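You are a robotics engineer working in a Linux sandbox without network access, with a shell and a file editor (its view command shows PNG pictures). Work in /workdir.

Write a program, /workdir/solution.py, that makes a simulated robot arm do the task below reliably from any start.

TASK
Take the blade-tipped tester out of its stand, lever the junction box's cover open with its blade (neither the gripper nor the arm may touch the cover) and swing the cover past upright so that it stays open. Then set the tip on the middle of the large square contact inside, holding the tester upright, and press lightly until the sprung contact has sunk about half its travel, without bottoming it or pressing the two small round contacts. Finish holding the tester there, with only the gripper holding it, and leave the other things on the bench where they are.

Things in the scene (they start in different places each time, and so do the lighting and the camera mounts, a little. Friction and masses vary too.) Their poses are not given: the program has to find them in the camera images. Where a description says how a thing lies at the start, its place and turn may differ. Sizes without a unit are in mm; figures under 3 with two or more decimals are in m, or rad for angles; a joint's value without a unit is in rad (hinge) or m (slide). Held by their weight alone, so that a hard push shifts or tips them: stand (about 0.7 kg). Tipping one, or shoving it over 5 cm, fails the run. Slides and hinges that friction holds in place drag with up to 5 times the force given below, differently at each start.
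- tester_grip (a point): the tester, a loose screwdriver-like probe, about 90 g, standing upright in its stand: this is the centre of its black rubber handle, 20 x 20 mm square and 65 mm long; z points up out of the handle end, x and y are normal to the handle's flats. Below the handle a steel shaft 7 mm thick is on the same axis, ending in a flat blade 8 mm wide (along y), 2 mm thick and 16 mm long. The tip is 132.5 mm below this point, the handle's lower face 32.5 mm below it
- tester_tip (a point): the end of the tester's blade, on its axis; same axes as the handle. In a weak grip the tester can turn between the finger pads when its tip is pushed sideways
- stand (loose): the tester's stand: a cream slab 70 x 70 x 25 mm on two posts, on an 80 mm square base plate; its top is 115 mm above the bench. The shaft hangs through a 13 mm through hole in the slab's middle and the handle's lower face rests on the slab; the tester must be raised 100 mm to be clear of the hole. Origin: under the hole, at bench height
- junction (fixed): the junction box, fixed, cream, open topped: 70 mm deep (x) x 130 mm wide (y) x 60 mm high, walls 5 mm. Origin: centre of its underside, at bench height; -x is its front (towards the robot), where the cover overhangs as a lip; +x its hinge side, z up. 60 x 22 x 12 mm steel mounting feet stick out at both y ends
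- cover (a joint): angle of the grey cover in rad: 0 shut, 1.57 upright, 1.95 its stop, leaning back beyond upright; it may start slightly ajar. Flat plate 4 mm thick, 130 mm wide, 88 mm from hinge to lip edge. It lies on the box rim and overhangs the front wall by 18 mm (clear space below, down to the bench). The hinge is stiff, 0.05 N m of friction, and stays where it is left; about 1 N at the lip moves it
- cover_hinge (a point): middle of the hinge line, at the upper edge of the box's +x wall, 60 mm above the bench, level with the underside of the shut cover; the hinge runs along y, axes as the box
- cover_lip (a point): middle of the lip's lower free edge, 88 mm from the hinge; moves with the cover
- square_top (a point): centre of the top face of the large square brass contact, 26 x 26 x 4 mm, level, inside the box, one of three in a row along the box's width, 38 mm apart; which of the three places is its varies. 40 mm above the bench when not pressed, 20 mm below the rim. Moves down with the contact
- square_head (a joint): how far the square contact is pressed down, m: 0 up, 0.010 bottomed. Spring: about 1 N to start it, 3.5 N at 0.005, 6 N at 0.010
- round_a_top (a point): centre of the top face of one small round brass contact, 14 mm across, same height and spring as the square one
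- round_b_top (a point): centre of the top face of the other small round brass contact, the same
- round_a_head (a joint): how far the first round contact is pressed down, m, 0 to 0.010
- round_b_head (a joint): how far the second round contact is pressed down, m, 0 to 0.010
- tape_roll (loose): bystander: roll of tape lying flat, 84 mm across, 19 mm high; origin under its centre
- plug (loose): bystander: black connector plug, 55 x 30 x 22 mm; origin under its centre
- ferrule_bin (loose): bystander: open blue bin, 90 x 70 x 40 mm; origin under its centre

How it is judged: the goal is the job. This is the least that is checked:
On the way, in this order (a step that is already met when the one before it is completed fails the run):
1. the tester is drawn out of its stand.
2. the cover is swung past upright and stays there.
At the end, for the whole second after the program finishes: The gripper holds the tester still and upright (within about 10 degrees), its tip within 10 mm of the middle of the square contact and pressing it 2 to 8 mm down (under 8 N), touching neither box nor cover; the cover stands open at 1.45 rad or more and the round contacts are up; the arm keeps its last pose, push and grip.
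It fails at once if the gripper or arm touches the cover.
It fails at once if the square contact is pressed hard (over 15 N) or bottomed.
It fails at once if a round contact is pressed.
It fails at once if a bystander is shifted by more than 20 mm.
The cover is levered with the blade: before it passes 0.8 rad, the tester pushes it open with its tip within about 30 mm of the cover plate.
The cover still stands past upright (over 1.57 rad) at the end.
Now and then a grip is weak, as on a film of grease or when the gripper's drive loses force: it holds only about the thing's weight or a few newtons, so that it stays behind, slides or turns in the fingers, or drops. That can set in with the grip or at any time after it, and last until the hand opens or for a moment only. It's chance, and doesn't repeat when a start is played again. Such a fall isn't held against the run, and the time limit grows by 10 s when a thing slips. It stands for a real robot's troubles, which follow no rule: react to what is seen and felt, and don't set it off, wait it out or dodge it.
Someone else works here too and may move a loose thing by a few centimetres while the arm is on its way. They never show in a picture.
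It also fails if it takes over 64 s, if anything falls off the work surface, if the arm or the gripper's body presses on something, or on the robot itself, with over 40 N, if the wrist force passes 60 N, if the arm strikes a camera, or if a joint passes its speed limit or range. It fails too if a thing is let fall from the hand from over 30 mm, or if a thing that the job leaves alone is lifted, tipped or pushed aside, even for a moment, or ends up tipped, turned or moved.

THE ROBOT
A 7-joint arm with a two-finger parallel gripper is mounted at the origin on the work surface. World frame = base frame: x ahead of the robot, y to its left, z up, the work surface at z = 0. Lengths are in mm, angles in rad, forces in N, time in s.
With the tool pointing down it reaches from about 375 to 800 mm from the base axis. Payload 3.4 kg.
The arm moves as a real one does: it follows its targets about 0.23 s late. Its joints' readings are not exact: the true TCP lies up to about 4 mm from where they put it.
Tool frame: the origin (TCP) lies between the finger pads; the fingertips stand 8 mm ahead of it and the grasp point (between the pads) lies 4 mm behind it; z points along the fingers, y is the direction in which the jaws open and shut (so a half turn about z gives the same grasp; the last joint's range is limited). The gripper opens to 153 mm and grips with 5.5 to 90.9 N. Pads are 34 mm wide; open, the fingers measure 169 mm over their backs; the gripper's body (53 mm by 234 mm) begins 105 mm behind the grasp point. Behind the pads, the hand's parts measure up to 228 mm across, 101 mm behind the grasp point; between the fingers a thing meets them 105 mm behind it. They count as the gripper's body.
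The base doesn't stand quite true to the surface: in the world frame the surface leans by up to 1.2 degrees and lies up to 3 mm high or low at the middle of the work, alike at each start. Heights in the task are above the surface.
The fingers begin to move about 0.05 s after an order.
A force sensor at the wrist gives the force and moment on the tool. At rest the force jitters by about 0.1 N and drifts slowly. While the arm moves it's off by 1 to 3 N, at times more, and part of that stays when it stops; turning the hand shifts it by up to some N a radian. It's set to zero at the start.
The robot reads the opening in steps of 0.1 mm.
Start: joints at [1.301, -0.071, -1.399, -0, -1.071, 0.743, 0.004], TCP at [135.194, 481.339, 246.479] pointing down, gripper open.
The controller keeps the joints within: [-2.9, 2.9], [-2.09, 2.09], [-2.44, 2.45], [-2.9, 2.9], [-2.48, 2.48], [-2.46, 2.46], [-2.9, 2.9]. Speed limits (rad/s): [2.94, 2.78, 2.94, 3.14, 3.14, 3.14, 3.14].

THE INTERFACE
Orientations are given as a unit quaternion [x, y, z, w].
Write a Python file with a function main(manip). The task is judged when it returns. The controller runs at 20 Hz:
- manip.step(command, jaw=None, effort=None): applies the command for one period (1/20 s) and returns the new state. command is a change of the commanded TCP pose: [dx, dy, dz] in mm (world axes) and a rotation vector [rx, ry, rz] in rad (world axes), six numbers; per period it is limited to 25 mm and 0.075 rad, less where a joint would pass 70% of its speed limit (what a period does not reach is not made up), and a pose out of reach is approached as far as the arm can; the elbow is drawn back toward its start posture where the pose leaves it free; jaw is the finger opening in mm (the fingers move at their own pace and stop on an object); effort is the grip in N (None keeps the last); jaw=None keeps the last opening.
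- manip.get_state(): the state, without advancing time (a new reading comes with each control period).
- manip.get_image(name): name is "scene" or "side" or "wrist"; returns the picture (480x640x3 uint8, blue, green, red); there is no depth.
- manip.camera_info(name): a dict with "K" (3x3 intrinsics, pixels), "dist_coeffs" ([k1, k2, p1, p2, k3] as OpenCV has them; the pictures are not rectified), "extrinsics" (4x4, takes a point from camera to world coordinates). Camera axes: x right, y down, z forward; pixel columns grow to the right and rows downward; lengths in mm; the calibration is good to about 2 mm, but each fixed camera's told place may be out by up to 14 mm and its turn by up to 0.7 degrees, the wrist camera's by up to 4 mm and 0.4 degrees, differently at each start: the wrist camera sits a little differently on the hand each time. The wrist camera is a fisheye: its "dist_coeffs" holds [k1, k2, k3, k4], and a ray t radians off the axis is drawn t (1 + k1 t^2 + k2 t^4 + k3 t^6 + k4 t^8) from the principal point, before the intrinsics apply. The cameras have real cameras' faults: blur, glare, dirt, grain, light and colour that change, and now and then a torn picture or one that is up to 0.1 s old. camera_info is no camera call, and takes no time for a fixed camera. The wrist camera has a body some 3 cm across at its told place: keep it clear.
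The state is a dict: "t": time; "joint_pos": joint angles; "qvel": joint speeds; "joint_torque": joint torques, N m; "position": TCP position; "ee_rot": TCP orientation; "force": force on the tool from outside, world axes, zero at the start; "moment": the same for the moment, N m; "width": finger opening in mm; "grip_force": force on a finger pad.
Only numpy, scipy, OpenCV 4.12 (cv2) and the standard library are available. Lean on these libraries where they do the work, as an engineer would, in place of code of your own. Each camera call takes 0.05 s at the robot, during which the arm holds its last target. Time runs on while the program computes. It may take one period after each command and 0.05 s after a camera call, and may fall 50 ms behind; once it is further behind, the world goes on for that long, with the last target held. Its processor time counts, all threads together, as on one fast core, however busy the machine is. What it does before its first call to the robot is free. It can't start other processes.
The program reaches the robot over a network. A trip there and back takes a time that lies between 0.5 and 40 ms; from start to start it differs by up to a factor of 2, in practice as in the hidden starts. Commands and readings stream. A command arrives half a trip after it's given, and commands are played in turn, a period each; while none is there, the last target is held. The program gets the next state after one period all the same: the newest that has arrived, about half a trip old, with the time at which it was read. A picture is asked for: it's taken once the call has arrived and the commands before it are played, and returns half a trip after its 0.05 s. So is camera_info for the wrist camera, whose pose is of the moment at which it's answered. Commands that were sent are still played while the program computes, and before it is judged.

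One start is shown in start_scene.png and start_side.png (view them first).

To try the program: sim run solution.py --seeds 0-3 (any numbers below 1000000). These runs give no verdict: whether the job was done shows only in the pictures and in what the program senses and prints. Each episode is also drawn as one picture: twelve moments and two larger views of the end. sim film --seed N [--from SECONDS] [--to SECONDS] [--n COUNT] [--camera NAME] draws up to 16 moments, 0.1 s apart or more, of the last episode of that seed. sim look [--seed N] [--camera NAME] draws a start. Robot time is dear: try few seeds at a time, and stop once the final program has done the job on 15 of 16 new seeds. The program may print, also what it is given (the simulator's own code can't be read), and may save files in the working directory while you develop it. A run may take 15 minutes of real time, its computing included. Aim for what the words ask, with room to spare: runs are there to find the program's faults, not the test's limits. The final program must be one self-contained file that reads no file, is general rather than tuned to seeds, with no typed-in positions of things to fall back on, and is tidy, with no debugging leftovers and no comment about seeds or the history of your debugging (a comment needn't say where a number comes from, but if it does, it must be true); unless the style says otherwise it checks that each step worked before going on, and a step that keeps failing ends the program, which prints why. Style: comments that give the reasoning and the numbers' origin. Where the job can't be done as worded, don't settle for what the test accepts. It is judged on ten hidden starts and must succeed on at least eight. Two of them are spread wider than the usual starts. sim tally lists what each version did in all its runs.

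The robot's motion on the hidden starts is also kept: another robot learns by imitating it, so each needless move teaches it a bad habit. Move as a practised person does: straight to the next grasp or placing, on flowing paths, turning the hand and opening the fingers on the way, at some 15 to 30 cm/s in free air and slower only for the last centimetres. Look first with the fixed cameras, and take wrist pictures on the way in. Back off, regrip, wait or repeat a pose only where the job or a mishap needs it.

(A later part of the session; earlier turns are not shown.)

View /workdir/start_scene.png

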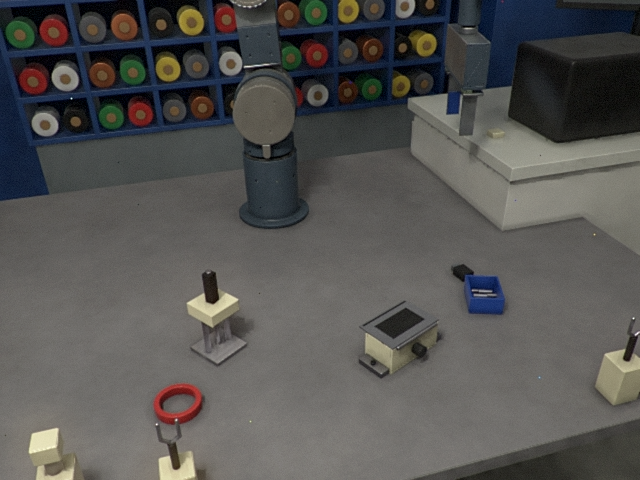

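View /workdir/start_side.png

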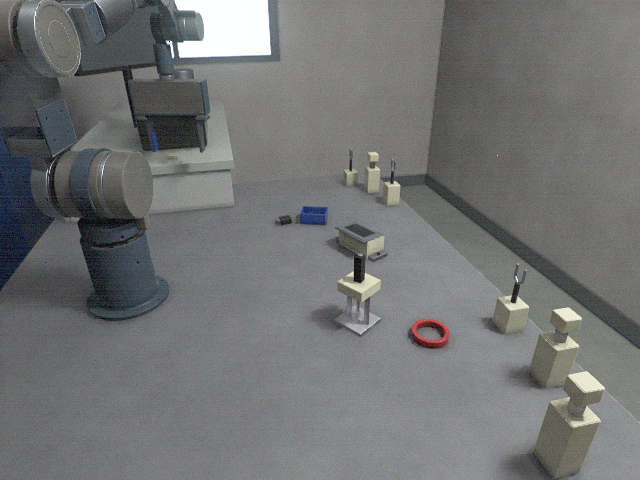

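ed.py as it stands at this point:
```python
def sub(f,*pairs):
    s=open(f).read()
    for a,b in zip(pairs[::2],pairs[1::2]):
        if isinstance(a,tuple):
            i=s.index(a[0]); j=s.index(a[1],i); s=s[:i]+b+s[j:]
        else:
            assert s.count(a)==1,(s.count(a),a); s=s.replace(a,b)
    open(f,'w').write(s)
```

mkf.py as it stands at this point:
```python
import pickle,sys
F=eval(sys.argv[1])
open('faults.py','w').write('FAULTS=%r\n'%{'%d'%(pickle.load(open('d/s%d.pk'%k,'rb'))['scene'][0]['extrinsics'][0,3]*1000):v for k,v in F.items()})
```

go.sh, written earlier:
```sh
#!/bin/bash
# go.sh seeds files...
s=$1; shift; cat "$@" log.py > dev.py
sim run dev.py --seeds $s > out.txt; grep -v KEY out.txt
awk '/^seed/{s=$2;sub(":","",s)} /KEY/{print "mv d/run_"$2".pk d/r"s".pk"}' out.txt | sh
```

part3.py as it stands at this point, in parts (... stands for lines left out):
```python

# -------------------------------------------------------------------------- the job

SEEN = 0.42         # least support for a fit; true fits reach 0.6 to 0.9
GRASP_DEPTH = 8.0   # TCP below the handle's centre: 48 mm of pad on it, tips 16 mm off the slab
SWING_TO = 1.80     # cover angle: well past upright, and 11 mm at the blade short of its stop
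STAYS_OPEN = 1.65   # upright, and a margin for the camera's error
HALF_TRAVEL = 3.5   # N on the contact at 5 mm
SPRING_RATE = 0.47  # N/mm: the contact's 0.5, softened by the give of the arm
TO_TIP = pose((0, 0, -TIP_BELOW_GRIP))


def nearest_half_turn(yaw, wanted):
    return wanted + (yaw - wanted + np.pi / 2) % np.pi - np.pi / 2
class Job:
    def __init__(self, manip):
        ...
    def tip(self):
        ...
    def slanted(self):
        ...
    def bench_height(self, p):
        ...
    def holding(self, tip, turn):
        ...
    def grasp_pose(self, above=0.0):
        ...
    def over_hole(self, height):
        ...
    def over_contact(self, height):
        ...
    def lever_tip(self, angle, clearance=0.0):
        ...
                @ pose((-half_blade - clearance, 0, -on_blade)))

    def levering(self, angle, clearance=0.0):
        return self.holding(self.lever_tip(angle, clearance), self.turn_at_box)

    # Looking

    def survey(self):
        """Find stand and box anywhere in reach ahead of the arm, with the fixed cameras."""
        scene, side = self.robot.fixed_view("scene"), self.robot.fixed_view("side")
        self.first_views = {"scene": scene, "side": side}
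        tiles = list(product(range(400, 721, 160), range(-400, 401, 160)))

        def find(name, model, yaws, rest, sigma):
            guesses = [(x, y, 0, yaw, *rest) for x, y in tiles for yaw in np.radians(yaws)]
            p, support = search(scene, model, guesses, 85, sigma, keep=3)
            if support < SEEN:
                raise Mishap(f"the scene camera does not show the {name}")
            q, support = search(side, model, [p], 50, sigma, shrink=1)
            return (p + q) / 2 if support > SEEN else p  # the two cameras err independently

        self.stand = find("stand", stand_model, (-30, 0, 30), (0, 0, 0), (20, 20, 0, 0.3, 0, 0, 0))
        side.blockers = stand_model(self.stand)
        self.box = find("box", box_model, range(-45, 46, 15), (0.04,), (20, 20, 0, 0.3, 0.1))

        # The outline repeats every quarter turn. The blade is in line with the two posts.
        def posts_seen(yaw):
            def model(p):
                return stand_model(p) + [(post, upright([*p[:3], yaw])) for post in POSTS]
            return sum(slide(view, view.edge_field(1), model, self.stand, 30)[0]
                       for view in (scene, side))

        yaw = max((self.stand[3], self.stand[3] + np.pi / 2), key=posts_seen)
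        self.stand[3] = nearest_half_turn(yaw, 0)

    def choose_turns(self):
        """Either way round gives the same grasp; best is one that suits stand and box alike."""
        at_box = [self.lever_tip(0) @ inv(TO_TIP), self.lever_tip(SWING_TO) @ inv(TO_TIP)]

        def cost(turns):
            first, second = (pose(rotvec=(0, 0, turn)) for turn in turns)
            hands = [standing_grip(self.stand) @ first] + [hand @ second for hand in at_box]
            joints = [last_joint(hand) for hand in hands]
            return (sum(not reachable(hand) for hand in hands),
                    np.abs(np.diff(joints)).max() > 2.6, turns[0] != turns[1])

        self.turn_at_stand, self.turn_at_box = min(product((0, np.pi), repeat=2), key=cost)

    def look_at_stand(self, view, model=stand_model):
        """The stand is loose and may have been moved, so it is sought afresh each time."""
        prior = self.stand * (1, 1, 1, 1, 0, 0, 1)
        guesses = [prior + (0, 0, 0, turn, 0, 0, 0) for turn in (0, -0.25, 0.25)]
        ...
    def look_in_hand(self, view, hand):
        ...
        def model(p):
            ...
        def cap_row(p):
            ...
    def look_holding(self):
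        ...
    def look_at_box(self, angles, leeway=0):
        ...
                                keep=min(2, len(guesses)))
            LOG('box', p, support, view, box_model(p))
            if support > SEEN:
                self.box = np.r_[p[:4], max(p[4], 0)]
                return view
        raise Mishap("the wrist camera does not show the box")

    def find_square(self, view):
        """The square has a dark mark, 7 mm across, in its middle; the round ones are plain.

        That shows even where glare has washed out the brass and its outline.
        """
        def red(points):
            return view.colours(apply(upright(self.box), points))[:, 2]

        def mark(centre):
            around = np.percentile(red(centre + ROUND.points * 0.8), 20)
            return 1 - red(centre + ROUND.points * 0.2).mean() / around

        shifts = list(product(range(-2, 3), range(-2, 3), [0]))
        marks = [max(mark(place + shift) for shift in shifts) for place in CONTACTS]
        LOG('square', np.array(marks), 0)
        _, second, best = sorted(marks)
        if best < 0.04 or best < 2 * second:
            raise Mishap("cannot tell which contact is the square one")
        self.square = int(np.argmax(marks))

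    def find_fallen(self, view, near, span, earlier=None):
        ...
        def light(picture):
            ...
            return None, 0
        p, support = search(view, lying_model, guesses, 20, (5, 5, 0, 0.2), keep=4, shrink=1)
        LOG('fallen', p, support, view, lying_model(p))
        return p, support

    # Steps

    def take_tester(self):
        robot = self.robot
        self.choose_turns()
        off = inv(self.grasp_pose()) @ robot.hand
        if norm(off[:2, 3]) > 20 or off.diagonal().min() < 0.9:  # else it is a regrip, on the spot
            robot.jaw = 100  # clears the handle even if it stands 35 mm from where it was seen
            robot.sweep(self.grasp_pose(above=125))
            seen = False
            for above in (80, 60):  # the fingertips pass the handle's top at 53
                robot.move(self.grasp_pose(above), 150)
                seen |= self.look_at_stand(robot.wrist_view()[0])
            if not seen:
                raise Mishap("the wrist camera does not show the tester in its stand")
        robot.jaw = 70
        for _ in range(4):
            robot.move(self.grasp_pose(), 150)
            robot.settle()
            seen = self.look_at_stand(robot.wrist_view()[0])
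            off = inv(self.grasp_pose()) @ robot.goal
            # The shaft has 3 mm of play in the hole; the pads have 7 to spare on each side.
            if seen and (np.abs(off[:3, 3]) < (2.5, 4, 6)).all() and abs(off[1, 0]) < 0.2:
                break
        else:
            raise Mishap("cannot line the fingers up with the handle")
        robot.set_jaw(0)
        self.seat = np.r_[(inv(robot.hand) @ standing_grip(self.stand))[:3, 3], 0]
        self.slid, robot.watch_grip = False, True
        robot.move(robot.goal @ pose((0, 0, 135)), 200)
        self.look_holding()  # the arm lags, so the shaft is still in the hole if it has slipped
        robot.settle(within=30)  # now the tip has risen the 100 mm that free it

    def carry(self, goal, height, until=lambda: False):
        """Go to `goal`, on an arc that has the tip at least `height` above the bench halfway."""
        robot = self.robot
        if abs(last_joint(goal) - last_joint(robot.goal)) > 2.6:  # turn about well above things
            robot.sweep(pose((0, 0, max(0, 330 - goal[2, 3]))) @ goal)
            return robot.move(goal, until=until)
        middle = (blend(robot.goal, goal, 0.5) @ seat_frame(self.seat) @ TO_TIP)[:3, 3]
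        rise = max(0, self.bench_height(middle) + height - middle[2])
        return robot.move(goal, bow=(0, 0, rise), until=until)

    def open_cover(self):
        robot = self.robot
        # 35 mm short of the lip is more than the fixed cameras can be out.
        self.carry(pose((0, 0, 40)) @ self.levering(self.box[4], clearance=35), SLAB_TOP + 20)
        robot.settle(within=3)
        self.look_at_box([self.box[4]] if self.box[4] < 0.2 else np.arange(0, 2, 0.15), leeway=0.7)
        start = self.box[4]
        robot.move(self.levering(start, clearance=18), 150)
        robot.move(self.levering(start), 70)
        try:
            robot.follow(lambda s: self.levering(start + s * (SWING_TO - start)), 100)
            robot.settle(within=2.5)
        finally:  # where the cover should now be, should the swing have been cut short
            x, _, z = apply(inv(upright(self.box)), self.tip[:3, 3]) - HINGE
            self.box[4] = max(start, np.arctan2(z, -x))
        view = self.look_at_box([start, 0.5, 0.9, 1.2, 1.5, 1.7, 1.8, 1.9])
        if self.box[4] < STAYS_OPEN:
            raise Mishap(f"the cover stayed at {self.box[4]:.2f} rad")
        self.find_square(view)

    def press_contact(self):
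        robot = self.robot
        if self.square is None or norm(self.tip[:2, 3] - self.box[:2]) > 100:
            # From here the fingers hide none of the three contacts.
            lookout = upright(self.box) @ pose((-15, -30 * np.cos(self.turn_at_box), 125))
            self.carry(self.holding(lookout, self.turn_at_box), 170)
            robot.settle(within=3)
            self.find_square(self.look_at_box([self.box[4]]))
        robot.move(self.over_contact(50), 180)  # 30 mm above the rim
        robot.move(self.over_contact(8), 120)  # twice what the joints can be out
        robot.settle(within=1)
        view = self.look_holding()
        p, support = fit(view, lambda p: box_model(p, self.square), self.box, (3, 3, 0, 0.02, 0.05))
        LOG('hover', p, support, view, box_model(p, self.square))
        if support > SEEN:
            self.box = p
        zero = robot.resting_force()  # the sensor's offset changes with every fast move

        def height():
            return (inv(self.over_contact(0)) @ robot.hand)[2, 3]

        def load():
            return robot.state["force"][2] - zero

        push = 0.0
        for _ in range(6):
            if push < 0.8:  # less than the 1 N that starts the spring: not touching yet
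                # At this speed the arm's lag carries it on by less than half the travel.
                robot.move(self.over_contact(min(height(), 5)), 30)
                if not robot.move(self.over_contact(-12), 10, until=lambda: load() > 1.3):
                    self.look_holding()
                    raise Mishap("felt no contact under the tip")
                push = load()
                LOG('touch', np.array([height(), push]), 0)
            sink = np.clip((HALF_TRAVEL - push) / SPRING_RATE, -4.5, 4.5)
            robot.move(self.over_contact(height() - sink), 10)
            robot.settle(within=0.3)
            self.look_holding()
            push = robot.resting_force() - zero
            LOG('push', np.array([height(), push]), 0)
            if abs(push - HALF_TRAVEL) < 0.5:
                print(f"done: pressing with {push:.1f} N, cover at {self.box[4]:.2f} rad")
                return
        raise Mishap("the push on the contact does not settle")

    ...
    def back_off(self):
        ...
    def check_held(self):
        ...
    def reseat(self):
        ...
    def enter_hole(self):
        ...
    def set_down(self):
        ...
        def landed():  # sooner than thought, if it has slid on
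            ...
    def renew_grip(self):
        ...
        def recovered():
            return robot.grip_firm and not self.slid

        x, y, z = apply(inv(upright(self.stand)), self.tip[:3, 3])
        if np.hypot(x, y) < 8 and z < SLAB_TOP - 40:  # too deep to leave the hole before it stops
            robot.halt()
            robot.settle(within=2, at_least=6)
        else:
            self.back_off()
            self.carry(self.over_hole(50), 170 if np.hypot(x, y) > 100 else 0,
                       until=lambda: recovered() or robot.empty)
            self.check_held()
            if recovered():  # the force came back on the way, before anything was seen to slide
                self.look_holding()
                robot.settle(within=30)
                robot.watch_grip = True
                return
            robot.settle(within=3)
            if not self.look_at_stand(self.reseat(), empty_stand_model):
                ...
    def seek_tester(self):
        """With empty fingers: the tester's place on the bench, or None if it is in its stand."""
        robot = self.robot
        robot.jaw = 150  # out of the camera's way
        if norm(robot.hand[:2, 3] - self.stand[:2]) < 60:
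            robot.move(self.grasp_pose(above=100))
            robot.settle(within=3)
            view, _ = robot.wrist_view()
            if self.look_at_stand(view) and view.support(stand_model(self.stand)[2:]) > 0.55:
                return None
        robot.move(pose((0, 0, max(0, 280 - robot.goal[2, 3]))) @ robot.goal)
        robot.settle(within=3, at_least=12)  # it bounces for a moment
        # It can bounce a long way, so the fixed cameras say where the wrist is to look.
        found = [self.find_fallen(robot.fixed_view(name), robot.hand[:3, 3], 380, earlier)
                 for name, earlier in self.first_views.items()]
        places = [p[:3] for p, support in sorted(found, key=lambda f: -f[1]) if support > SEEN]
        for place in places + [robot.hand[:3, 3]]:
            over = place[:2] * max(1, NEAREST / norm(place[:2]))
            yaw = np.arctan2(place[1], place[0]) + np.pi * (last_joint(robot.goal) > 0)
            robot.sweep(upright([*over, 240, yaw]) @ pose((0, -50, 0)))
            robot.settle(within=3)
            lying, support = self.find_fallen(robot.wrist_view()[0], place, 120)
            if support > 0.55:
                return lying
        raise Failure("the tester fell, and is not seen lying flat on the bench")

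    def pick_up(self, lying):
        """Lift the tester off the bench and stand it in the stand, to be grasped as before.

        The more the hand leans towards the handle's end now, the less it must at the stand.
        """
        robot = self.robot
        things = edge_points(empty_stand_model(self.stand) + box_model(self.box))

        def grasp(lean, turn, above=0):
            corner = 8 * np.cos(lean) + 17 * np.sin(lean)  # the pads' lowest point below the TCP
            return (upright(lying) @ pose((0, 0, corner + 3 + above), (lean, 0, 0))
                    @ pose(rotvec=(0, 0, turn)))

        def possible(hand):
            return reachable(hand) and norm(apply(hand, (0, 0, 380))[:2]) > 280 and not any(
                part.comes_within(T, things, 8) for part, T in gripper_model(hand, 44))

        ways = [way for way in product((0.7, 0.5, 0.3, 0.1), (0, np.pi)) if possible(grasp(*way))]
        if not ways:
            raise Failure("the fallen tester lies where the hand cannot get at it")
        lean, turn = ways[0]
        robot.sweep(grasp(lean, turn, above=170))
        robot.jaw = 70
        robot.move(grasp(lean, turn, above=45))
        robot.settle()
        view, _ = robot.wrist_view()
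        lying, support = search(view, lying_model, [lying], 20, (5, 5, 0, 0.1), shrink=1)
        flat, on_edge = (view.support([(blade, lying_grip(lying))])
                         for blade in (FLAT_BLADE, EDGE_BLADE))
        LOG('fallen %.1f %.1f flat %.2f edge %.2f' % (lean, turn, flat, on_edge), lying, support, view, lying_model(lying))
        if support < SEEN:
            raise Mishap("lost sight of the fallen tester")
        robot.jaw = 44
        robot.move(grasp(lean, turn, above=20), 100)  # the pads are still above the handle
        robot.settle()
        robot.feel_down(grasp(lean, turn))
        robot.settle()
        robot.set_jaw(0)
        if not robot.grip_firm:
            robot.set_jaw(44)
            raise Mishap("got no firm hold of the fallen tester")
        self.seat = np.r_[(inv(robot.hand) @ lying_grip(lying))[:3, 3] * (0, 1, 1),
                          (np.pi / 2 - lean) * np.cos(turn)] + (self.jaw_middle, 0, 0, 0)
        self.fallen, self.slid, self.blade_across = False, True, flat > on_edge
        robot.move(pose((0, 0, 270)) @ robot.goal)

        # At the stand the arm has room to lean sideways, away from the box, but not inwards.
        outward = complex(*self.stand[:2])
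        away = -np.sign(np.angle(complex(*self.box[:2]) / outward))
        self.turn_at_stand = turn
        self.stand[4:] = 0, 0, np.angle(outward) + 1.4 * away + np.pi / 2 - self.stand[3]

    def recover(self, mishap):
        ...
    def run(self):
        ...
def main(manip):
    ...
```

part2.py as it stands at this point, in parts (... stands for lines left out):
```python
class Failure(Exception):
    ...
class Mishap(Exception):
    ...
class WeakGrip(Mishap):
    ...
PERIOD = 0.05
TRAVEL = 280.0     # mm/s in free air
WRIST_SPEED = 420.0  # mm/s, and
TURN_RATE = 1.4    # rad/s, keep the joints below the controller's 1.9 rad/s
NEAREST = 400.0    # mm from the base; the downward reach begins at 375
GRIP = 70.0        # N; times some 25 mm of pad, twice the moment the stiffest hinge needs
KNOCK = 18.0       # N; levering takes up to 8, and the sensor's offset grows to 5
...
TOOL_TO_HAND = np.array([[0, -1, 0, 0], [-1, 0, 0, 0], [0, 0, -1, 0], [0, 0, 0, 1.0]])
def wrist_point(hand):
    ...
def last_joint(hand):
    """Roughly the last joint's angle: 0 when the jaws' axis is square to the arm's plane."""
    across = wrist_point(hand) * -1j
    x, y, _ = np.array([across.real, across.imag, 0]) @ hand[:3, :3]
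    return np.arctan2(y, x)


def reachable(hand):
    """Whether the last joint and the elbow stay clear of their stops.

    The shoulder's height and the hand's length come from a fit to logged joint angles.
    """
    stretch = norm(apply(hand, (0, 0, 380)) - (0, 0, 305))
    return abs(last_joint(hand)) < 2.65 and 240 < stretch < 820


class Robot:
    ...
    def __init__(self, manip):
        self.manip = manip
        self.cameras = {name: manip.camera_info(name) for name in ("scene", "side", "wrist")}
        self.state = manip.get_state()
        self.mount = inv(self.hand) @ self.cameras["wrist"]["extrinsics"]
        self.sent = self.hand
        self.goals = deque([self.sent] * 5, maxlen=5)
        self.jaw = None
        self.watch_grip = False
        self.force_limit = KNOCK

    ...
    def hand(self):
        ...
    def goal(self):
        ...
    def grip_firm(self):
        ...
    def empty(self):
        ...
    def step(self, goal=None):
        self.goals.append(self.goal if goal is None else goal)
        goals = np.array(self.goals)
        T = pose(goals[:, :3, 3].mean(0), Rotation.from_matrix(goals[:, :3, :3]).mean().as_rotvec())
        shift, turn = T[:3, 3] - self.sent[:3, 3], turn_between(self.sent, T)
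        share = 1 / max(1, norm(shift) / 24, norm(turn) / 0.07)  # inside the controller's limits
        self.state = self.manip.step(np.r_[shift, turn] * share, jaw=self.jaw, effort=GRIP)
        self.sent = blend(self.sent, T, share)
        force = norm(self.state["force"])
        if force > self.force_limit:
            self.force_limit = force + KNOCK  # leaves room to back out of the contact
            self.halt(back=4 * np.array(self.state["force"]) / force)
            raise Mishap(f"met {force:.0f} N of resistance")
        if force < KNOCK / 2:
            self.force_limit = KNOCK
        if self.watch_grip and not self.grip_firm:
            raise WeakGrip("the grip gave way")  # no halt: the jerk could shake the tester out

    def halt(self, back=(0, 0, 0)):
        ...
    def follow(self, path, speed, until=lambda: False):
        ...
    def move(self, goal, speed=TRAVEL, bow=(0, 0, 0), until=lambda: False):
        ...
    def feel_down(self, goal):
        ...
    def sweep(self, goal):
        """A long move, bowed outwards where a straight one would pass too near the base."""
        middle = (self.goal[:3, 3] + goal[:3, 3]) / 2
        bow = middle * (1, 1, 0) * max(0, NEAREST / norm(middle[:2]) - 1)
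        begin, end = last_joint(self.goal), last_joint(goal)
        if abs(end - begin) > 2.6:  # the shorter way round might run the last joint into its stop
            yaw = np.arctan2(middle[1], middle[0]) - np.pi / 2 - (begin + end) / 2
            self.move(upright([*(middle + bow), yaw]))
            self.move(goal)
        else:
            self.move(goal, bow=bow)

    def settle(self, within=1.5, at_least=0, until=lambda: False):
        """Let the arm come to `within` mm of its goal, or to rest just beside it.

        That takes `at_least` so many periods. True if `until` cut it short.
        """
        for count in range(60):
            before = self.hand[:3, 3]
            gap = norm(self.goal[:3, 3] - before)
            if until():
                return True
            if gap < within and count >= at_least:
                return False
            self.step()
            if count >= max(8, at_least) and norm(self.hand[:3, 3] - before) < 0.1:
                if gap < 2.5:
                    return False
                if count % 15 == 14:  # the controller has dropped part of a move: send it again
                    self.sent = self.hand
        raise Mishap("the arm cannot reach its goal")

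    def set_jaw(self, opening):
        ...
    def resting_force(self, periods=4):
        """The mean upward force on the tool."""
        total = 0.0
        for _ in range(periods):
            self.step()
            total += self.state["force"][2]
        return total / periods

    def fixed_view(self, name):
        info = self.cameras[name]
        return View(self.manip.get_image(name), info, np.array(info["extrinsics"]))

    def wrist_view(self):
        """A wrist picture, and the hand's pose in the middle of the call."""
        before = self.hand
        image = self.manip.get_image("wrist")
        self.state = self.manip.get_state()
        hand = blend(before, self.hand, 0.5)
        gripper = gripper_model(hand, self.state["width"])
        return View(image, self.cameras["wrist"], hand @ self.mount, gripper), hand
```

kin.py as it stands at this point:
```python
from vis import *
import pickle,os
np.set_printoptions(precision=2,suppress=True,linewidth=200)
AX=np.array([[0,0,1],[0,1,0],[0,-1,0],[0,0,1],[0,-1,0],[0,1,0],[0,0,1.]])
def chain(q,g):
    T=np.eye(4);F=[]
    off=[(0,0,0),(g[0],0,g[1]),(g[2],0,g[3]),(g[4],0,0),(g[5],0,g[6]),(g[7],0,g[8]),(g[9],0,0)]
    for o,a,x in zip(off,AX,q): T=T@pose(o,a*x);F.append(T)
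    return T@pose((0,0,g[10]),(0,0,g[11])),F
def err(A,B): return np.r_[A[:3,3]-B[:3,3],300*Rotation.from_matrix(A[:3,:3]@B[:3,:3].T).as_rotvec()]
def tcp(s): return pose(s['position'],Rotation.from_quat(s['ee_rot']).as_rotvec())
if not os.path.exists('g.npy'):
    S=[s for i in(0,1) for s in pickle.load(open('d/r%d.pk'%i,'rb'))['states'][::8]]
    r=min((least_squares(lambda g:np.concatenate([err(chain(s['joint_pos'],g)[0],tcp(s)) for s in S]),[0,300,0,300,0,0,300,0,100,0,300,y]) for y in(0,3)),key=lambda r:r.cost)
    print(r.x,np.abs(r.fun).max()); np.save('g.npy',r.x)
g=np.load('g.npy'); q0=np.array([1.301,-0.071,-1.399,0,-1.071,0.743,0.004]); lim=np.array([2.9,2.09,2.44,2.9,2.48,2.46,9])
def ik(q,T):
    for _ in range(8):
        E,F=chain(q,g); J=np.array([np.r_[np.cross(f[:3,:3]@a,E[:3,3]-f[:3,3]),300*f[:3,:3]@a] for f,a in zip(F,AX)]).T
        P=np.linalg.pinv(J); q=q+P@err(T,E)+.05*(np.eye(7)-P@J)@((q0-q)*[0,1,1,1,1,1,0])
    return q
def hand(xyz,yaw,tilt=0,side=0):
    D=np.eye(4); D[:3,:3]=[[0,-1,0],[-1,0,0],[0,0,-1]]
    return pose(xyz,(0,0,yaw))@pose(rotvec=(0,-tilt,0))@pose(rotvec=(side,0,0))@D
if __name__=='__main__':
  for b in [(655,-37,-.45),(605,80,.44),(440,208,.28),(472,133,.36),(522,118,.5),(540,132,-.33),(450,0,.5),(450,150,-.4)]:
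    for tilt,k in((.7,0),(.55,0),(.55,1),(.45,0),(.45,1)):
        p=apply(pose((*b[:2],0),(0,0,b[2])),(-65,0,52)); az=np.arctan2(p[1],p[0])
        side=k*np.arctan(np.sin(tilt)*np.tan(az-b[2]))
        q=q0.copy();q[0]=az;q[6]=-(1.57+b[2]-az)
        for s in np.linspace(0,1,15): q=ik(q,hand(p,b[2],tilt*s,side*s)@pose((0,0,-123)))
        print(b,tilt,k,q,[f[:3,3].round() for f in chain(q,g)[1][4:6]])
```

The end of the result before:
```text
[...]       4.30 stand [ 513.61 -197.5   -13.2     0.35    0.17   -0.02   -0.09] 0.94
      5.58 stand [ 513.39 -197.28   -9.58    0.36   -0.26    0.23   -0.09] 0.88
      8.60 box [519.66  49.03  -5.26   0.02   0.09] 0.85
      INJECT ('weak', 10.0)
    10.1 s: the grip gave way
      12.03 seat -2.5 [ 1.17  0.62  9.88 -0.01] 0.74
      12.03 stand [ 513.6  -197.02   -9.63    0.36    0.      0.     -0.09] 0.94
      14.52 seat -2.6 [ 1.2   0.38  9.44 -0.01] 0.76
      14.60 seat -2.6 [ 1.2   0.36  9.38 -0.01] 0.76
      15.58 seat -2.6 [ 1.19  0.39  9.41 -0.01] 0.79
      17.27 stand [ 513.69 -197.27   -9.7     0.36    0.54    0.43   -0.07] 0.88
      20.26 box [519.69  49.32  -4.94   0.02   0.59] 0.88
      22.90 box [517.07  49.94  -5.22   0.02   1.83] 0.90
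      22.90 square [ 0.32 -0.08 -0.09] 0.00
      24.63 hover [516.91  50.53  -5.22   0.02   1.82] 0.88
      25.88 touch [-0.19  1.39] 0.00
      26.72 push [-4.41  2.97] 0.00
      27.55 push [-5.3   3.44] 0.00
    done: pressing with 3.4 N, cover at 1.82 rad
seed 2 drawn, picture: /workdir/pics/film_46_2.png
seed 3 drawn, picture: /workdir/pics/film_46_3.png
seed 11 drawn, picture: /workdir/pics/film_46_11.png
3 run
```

```bash
cd /workdir; cat > ov2.py <<'E'
import pickle,sys,cv2,numpy as np
o=pickle.load(open('d/r%s.pk'%sys.argv[1],'rb'));ims=[]
for i,n,p,q,uv in o['notes']:
    if n.split()[0] in sys.argv[2].split(',') and float(sys.argv[3])<o['imgs'][i][2]['t']:
        im=cv2.resize(o['imgs'][i][3],None,fx=2,fy=2)
        for u in uv: cv2.circle(im,tuple(np.rint(u*2+.5).astype(int)),1,(0,0,255),-1)
        ims.append(im[100:850,330:980])
ims=ims[:6]
while len(ims)%3: ims.append(ims[0]*0)
cv2.imwrite('a.png',np.vstack([np.hstack(ims[i:i+3]) for i in range(0,len(ims),3)]))
E
python3 ov2.py 3 fallen,stand 9
```

View /workdir/a.png

View /workdir/pics/film_46_3.png

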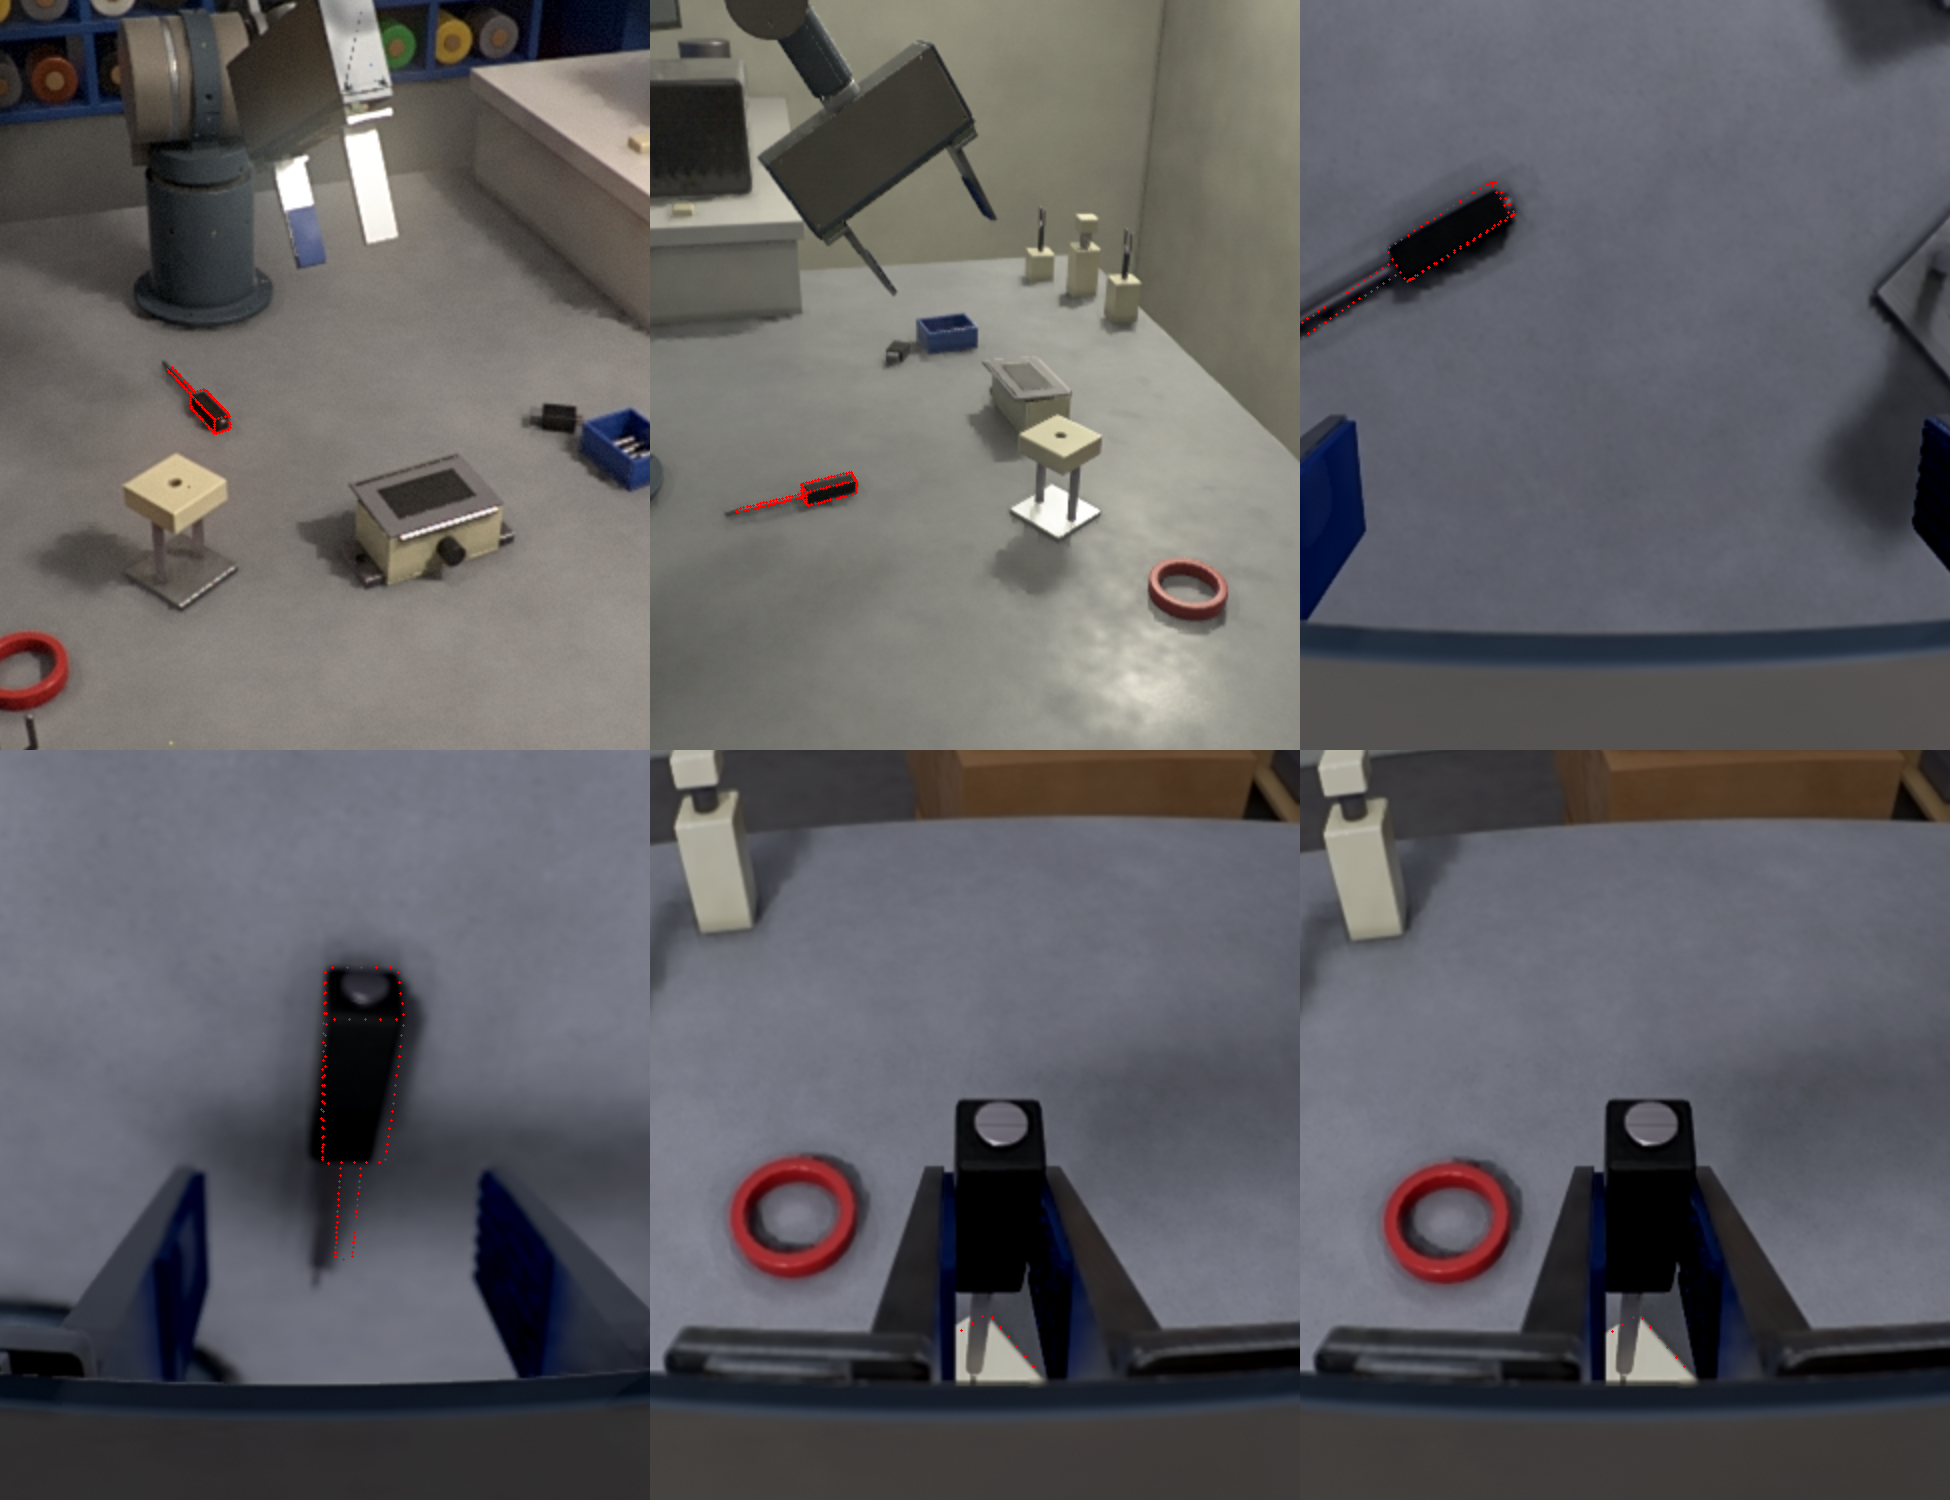

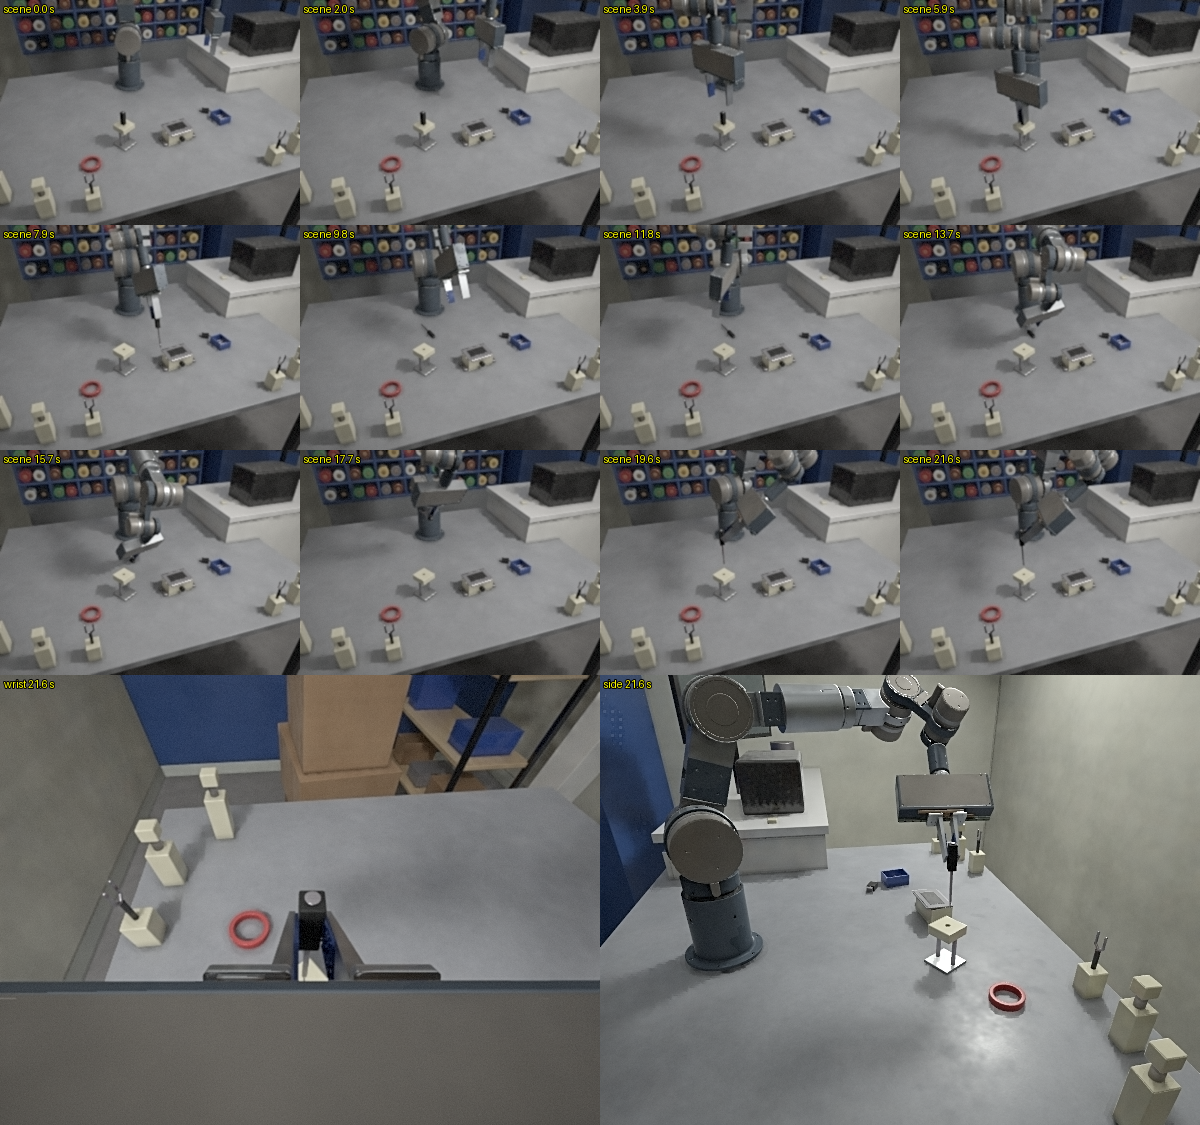

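```bash
cd /workdir; python3 - <<'E'
from ed import sub
sub('part3.py',"1.4 * away + np.pi / 2","1.4 * away - np.pi / 2",
"        lying, support = search(view, lying_model, [lying], 20, (5, 5, 0, 0.1), shrink=1)",
"""        guesses = [lying + (0, 0, 0, by) for by in np.linspace(-0.15, 0.15, 9)]
        lying, support = search(view, lying_model, guesses, 20, (5, 5, 0, 0.1), keep=3, shrink=1)""",
"abs(push - HALF_TRAVEL) < 0.5:","abs(push - HALF_TRAVEL) < 0.6:  # 3.8 to 6.2 mm",
"""            if not self.look_at_stand(self.reseat(), empty_stand_model):""","""            if self.slanted:
                self.sight_tip()
            elif not self.look_at_stand(self.reseat(), empty_stand_model):""",
"    # Steps\n",'''    def sight_tip(self):
        """Correct the seat of a tester held upright over the stand, where the wrist cannot see.

        Each fixed camera shows how far to its left the shaft hangs from the hole. Its own
        error shifts both alike. If either does not see them, the hole is found by feel alone.
        """
        self.robot.settle(within=0.5)
        believed, lefts, errors = self.tip[:3, 3], [], []
        for name in self.first_views:
            view = self.robot.fixed_view(name)
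            stand, stand_seen = search(view, empty_stand_model, [self.stand], 40,
                                       (20, 20, 0, 0.05, 0, 0, 0), shrink=1)
            expected = believed + stand[:3] - self.stand[:3]
            sight = expected - view.eye
            facing = np.arctan2(sight[1], sight[0]) + np.pi / 2

            def model(p):
                return [(WHOLE_SHAFT, upright([*p, facing]) @ inv(TO_TIP))]

            tip, shaft_seen = search(view, model, [expected], 8, (3, 3, 0), shrink=1)
            LOG('sight %.2f' % stand_seen, tip - expected, shaft_seen, view, model(tip) + empty_stand_model(stand))
            if min(stand_seen, shaft_seen) < SEEN:
                return
            lefts.append([np.cos(facing), np.sin(facing)])
            errors.append((tip - expected)[:2] @ lefts[-1])
        self.seat[:3] += np.r_[np.linalg.solve(lefts, errors), 0] @ self.robot.hand[:3, :3]

    # Steps
''')
E
sed -i 's/LYING_SHAFT/WHOLE_SHAFT/' part1.py
python3 mkf.py "{3:('drop',7.7,30,8),13:('drop',8.0,30,8),16:('drop',8.9,30,8)}"; ./go.sh 3,13,16 part1.py part2.py part3.py faults.py | grep -v -e printed -e ' seat -\?[01]\.'
```

```text
seed 3: ran (41.76 s, 1.05 s of it while the program computed)
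  peaks (forces smoothed over 0.04 s; joint_speed as a share of its limit): {'wrist_N': 4.91, 'joint_speed': 0.44}
      3.90 stand [ 576.16 -161.27  -11.08    0.56    0.19   -0.02    0.09] 0.88
      4.22 stand [ 575.95 -160.51  -10.22    0.56    0.25   -0.14    0.1 ] 0.88
      5.50 stand [ 576.18 -160.2    -6.23    0.56    0.     -0.36    0.13] 0.86
      INJECT ('drop', 7.7, 30, 8)
    7.8 s: the grip gave way
    8.3 s: the tester has left the fingers
      9.38 fallen [296.54  -7.47  -5.44   2.17] 0.85
      9.57 fallen [292.33 -15.42  -5.74   2.2 ] 0.84
      10.88 fallen [279.35  -3.8   -5.48   2.16] 0.78
      13.60 fallen 0.7 3.1 flat 0.13 edge 0.44 [281.84  -4.81  -5.48   2.19] 0.72
      20.63 sight 0.89 [13.56  0.7   0.  ] 0.88
      20.71 sight 0.93 [ -8.33 -14.65   0.  ] 0.97
      28.91 stand [ 575.79 -160.3    -9.66    0.56   -0.59   -2.37   -3.79] 0.90
      29.19 stand [ 576.09 -160.73   -8.79    0.56   -0.59   -2.29   -3.81] 0.89
      30.48 stand [ 575.9  -160.87   -5.62    0.56   -0.62   -2.41   -3.8 ] 0.85
      33.33 box [615.34  88.94  -1.29   0.13   0.03] 0.81
      36.57 box [613.67  88.43  -0.84   0.13   1.79] 0.86
      36.57 square [ 0.36 -0.03 -0.11] 0.00
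      38.30 hover [612.96  88.69  -0.84   0.13   1.81] 0.78
      39.60 touch [-0.75  1.51] 0.00
      40.43 push [-4.7   3.34] 0.00
    done: pressing with 3.3 N, cover at 1.81 rad
seed 13: stopped at 38.64 s: the arm or the gripper's body pressed on something with over 40 N (38.64 s, 0.92 s of it while the program computed)
  peaks (forces smoothed over 0.04 s; joint_speed as a share of its limit): {'wrist_N': 42.93, 'joint_speed': 0.7}
      4.32 stand [ 479.72 -321.33  -13.26    0.4    -0.25   -0.41   -0.12] 0.84
      4.64 stand [ 479.41 -321.24  -11.75    0.4    -0.53   -0.39   -0.14] 0.85
      5.92 stand [ 479.82 -322.08  -10.33    0.41   -0.28   -0.71   -0.13] 0.76
      INJECT ('drop', 8.0, 30, 8)
    8.1 s: the grip gave way
    8.6 s: the tester has left the fingers
      9.43 fallen [520.66 -29.02  -4.92   6.03] 0.94
      9.64 fallen [517.19 -25.63  -4.7    2.89] 0.99
      10.97 fallen [518.98 -31.89  -5.     2.91] 0.93
      15.43 fallen 0.7 0.0 flat 0.25 edge 0.47 [514.35 -33.86  -5.     2.9 ] 0.72
      22.67 sight 0.86 [29.99 -3.8   0.  ] 0.85
      22.75 sight 0.95 [  3.04 -10.24   0.  ] 0.99
      29.23 stand [ 474.28 -321.47  -16.33    0.4    -0.52    0.24   -3.95] 0.80
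      29.51 stand [ 474.65 -321.56  -14.58    0.4    -0.43    0.32   -3.95] 0.79
      30.79 stand [ 474.26 -322.57  -10.37    0.4     0.72    0.49   -3.97] 0.69
    38.0 s: the arm cannot reach its goal
seed 16: ran (43.4 s, 0.97 s of it while the program computed)
  peaks (forces smoothed over 0.04 s; joint_speed as a share of its limit): {'wrist_N': 4.74, 'joint_speed': 0.44}
      4.07 stand [ 561.5  -217.55  -12.29   -0.02    0.33    0.09   -0.06] 0.81
      4.39 stand [ 561.22 -216.87  -10.54   -0.02    0.34   -0.07   -0.06] 0.83
      5.62 stand [ 560.83 -216.62   -8.22   -0.02    1.07   -0.2    -0.03] 0.74
      8.63 box [640.68  82.68  -2.16   0.08   0.03] 0.79
      INJECT ('drop', 8.9, 30, 8)
    9.0 s: the grip gave way
    9.8 s: the tester has left the fingers
      10.97 fallen [448.13 118.64  -2.93   5.14] 0.74
      11.15 fallen [432.1  106.93  -3.29   5.14] 0.86
      12.39 fallen [425.81 108.24  -3.26   5.07] 0.79
      15.11 fallen 0.3 0.0 flat 0.33 edge 0.32 [424.45 110.29  -3.26   5.13] 0.62
      22.64 sight 0.73 [18.15 -5.47  0.  ] 0.95
      22.71 sight 0.44 [21.31 -0.28  0.  ] 0.37
      29.86 stand [ 559.07 -214.7   -10.64   -0.02   -1.48   -1.72   -1.73] 0.82
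      30.13 stand [ 558.75 -214.35  -10.36   -0.02   -1.27   -1.86   -1.72] 0.81
      31.32 stand [ 559.4  -214.16   -7.89   -0.02   -1.54   -1.74   -1.73] 0.70
      34.97 box [640.62  82.6   -2.26   0.08   0.02] 0.71
      38.27 box [640.69  82.43  -1.98   0.09   1.82] 0.82
      38.27 square [-0.02  0.29 -0.05] 0.00
      39.94 hover [640.94  82.64  -1.98   0.09   1.83] 0.81
      41.24 touch [-0.72  1.39] 0.00
      42.08 push [-4.89  3.37] 0.00
    done: pressing with 3.4 N, cover at 1.83 rad
seed 3 drawn, picture: /workdir/pics/film_49_3.png
seed 13 drawn, picture: /workdir/pics/film_49_13.png
seed 16 drawn, picture: /workdir/pics/film_49_16.png
3 run
```

```bash
cd /workdir; python3 - <<'E'
from ed import sub
sub('part2.py',
("        begin, end = last_joint","            self.move(upright"),'''        if turns_about(self.goal, goal):  # go by way of the last joint's mean angle
            mean = (last_joint(self.goal) + last_joint(goal)) / 2
            yaw = np.arctan2(middle[1], middle[0]) - np.pi / 2 - mean
''',
"def reachable(",'''def turns_about(A, B):
    """Whether the direct way is nearly a half turn, or runs the last joint into its stop."""
    return norm(turn_between(A, B)) > 2.4 or any(
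        abs(last_joint(blend(A, B, share))) > 2.75 for share in np.linspace(0.1, 0.9, 9))


def reachable(''',
"gap = norm(self.goal[:3, 3] - before)","gap = max(norm(self.goal[:3, 3] - before), 50 * norm(turn_between(self.hand, self.goal)))",
'raise Mishap("the arm cannot reach its goal")','raise Failure("the arm cannot reach its goal")',
"        force = norm(self.state[\"force\"])\n",'''        self.trail.append(self.sent[:3, 3])
        if norm(np.array(self.trail) - self.state["position"], axis=1).min() > 45:
            raise Failure("the arm has left its path")
        force = norm(self.state["force"])
''',
"        self.jaw = None\n","        self.trail = deque(maxlen=20)  # the places sent in the last second\n        self.jaw = None\n")
sub('part3.py',
('''            joints = [last_joint''',"        self.turn_at_stand, self.turn_at_box = min"),'''            return (sum(not reachable(hand) for hand in hands),
                    2 * norm(turn_between(hands[0], hands[2]))
                    + 0.5 * norm(turn_between(self.robot.goal, hands[0])))

''',
'''"""Either way round gives the same grasp; best is one that suits stand and box alike."""''','''"""Either way round gives the same grasp: take what is in reach with the least turning."""''',
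"if abs(last_joint(goal) - last_joint(robot.goal)) > 2.6:  # turn about well above things","if turns_about(robot.goal, goal):  # do that well above everything\n            robot.move(pose((0, 0, max(0, 330 - robot.goal[2, 3]))) @ robot.goal)",
("    def survey","        # The outline repeats"),'''    def locate(self, name, views, model, yaws, rest, sigma):
        """Find a thing anywhere in reach ahead of the arm, in the two fixed cameras' views."""
        tiles = product(range(400, 721, 160), range(-400, 401, 160))
        guesses = [(x, y, 0, yaw, *rest) for x, y in tiles for yaw in np.radians(yaws)]
        p, support = search(views["scene"], model, guesses, 85, sigma, keep=3)
        if support < SEEN:
            raise Mishap(f"the scene camera does not show the {name}")
        q, support = search(views["side"], model, [p], 50, sigma, shrink=1)
        return (p + q) / 2 if support > SEEN else p  # the two cameras err independently

    def locate_stand(self, views):
        return self.locate("stand", views, stand_model, (-30, 0, 30), (0, 0, 0),
                           (20, 20, 0, 0.3, 0, 0, 0))

    def survey(self):
        views = self.first_views = self.robot.fixed_views()
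        self.stand = self.locate_stand(views)
        views["side"].blockers = stand_model(self.stand)
        self.box = self.locate("box", views, box_model, range(-45, 46, 15), (0.04,),
                               (20, 20, 0, 0.3, 0.1))

''',"for view in (scene, side))","for view in views.values())",
'''        for name in self.first_views:
            view = self.robot.fixed_view(name)
''','''        for view in self.robot.fixed_views().values():
''',
'''        found = [self.find_fallen(robot.fixed_view(name), robot.hand[:3, 3], 380, earlier)
                 for name, earlier in self.first_views.items()]''','''        found = [self.find_fallen(view, robot.hand[:3, 3], 380, self.first_views[name])
                 for name, view in robot.fixed_views().items()]''',
("    def take_tester","            robot.move(self.grasp_pose(), 150)"),'''    def approach_stand(self):
        """Come down over the handle, aiming by two wrist pictures on the way."""
        robot = self.robot
        self.choose_turns()
        robot.jaw = 100  # clears the handle even if it stands 35 mm from where it was seen
        robot.sweep(self.grasp_pose(above=125))
        seen = False
        for above in (85, 65):  # the fingertips pass the handle's top at 53
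            robot.move(self.grasp_pose(above), 150)
            seen |= self.look_at_stand(robot.wrist_view()[0])
        if not seen:
            robot.move(self.grasp_pose(above=125))
            robot.settle(within=10)
            self.stand[:2] = self.locate_stand(robot.fixed_views())[:2]
            raise Mishap("the stand is not where it was")

    def take_tester(self):
        robot = self.robot
        off = inv(self.grasp_pose()) @ robot.goal
        if norm(off[:2, 3]) > 20 or off[2, 3] > 70 or off.diagonal().min() < 0.9:
            self.approach_stand()  # else the open fingers are still about the handle
        for _ in range(4):
            off = inv(self.grasp_pose()) @ robot.goal
            if norm(off[:2, 3]) > 20:  # the stand has just been moved: cross above the handle
                robot.move(pose((0, 0, max(0, 70 - off[2, 3]))) @ robot.goal)
                robot.settle(within=10)
                robot.move(self.grasp_pose(70))
                robot.settle(within=10)
            robot.jaw = 70
''',
"self.carry(pose((0, 0, 40)) @ self.levering(self.box[4], clearance=35), SLAB_TOP + 20)","shut = self.box[4] < 0.2\n        self.carry(pose((0, 0, 40)) @ self.levering(self.box[4], clearance=35),\n                   SLAB_TOP + 20 if shut else OVER_ALL)",
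"[self.box[4]] if self.box[4] < 0.2 else np.arange(0, 2, 0.15), leeway","(0.05, 0.2, 0.4) if shut else ANY_ANGLE, leeway",
'''        view = self.look_at_box([start, 0.5, 0.9, 1.2, 1.5, 1.7, 1.8, 1.9])
        if self.box[4] < STAYS_OPEN:
            raise Mishap(f"the cover stayed at {self.box[4]:.2f} rad")
        self.find_square(view)
''','''        self.look_inside()
''',
"self.find_square(self.look_at_box([self.box[4]]))","self.look_inside()",
"np.cos(self.turn_at_box), 125))","np.cos(self.turn_at_box), OVER_ALL))","self.turn_at_box), 170)","self.turn_at_box), OVER_ALL)","170 if np.hypot","OVER_ALL if np.hypot",
"    def find_square(",'''    def look_inside(self):
        view = self.look_at_box(ANY_ANGLE)
        if self.box[4] < STAYS_OPEN:
            raise Mishap(f"the cover stands at only {self.box[4]:.2f} rad")
        self.find_square(view)

    def find_square(''',
"HALF_TRAVEL = ","ANY_ANGLE = np.arange(0, 2, 0.15)  # of the cover, in steps that a fit can bridge\nOVER_ALL = 170.0    # height at which the tip clears the upright cover's 148 mm\nHALF_TRAVEL = ")
sub('part2.py',("    def fixed_view","    def wrist_view"),'''    def fixed_views(self):
        return {name: View(self.manip.get_image(name), info, np.array(info["extrinsics"]))
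                for name, info in self.cameras.items() if name != "wrist"}

''')
E
cat > t6.py <<'E'
exec(open('part1.py').read()+open('part2.py').read()+open('part3.py').read())
import kin,pickle
np.set_printoptions(precision=2,suppress=True,linewidth=200)
o=pickle.load(open('d/s0.pk','rb'))
class M:
    def __init__(s): s.q=kin.q0.copy(); s.T=kin.tcp(o['s']); s.Q=[]
    def camera_info(s,n): return o[n][0]
    def get_state(s): return dict(o['s'],position=s.T[:3,3].copy(),ee_rot=Rotation.from_matrix(s.T[:3,:3]).as_quat())
    def step(s,c,**k):
        p=s.T[:3,3]+c[:3]; s.T=pose(rotvec=c[3:])@s.T; s.T[:3,3]=p; s.q=kin.ik(s.q,s.T); s.Q.append(s.q); return s.get_state()
rg=np.random.default_rng(0);bad=0
for i in range(120):
    m=M();j=Job(m);r=j.robot
    j.stand=np.r_[rg.uniform((350,-360,-9,-1),(630,-110,-9,1)),0,0,0];j.box=np.r_[rg.uniform((420,-130,-3,-.55),(710,230,-3,.55)),.05]
    j.choose_turns();r.sweep(j.grasp_pose(125));j.stand[6]=rg.uniform(-.3,.3);r.move(j.grasp_pose());r.move(j.grasp_pose(135));j.seat=np.array([0,0,8.,0])
    j.carry(pose((0,0,40))@j.levering(.05,35),135);r.settle();r.move(j.levering(.05,18),150);r.move(j.levering(.05),70);r.follow(lambda s:j.levering(.05+1.75*s),100);r.settle()
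    Q=np.array(m.Q);v=np.abs(np.diff(Q,axis=0)).max()*20;mx=np.abs(Q).max(0)
    if mx[2]>2.42 or mx[6]>2.85 or v>1.9 or j.turn_at_box!=j.turn_at_stand: print(j.stand[[0,1,3,6]],j.box[[0,1,3]],round(j.turn_at_stand),round(j.turn_at_box),mx[[1,2,6]],round(v,2))
E
sed -i 's/for _ in range(8):/for _ in range(2):/; s/+.05\*/+.15*/' kin.py; time python3 t6.py
```

```text
[ 532.73 -291.54    0.89   -0.04] [456.78 181.32  -0.13] 3 0 [0.89 2.23 1.12] 0.86
[ 622.72 -234.08    0.83    0.16] [558.08 180.96  -0.23] 3 0 [0.62 2.14 1.09] 0.94
[ 352.63 -286.81    0.94   -0.08] [440.71 151.27  -0.41] 3 0 [0.84 2.12 0.92] 0.84
[ 363.86 -293.4    -0.92   -0.21] [580.29 -63.82   0.46] 0 3 [0.54 2.1  1.33] 1.13

real	1m0.193s
user	1m0.572s
sys	0m0.128s
```

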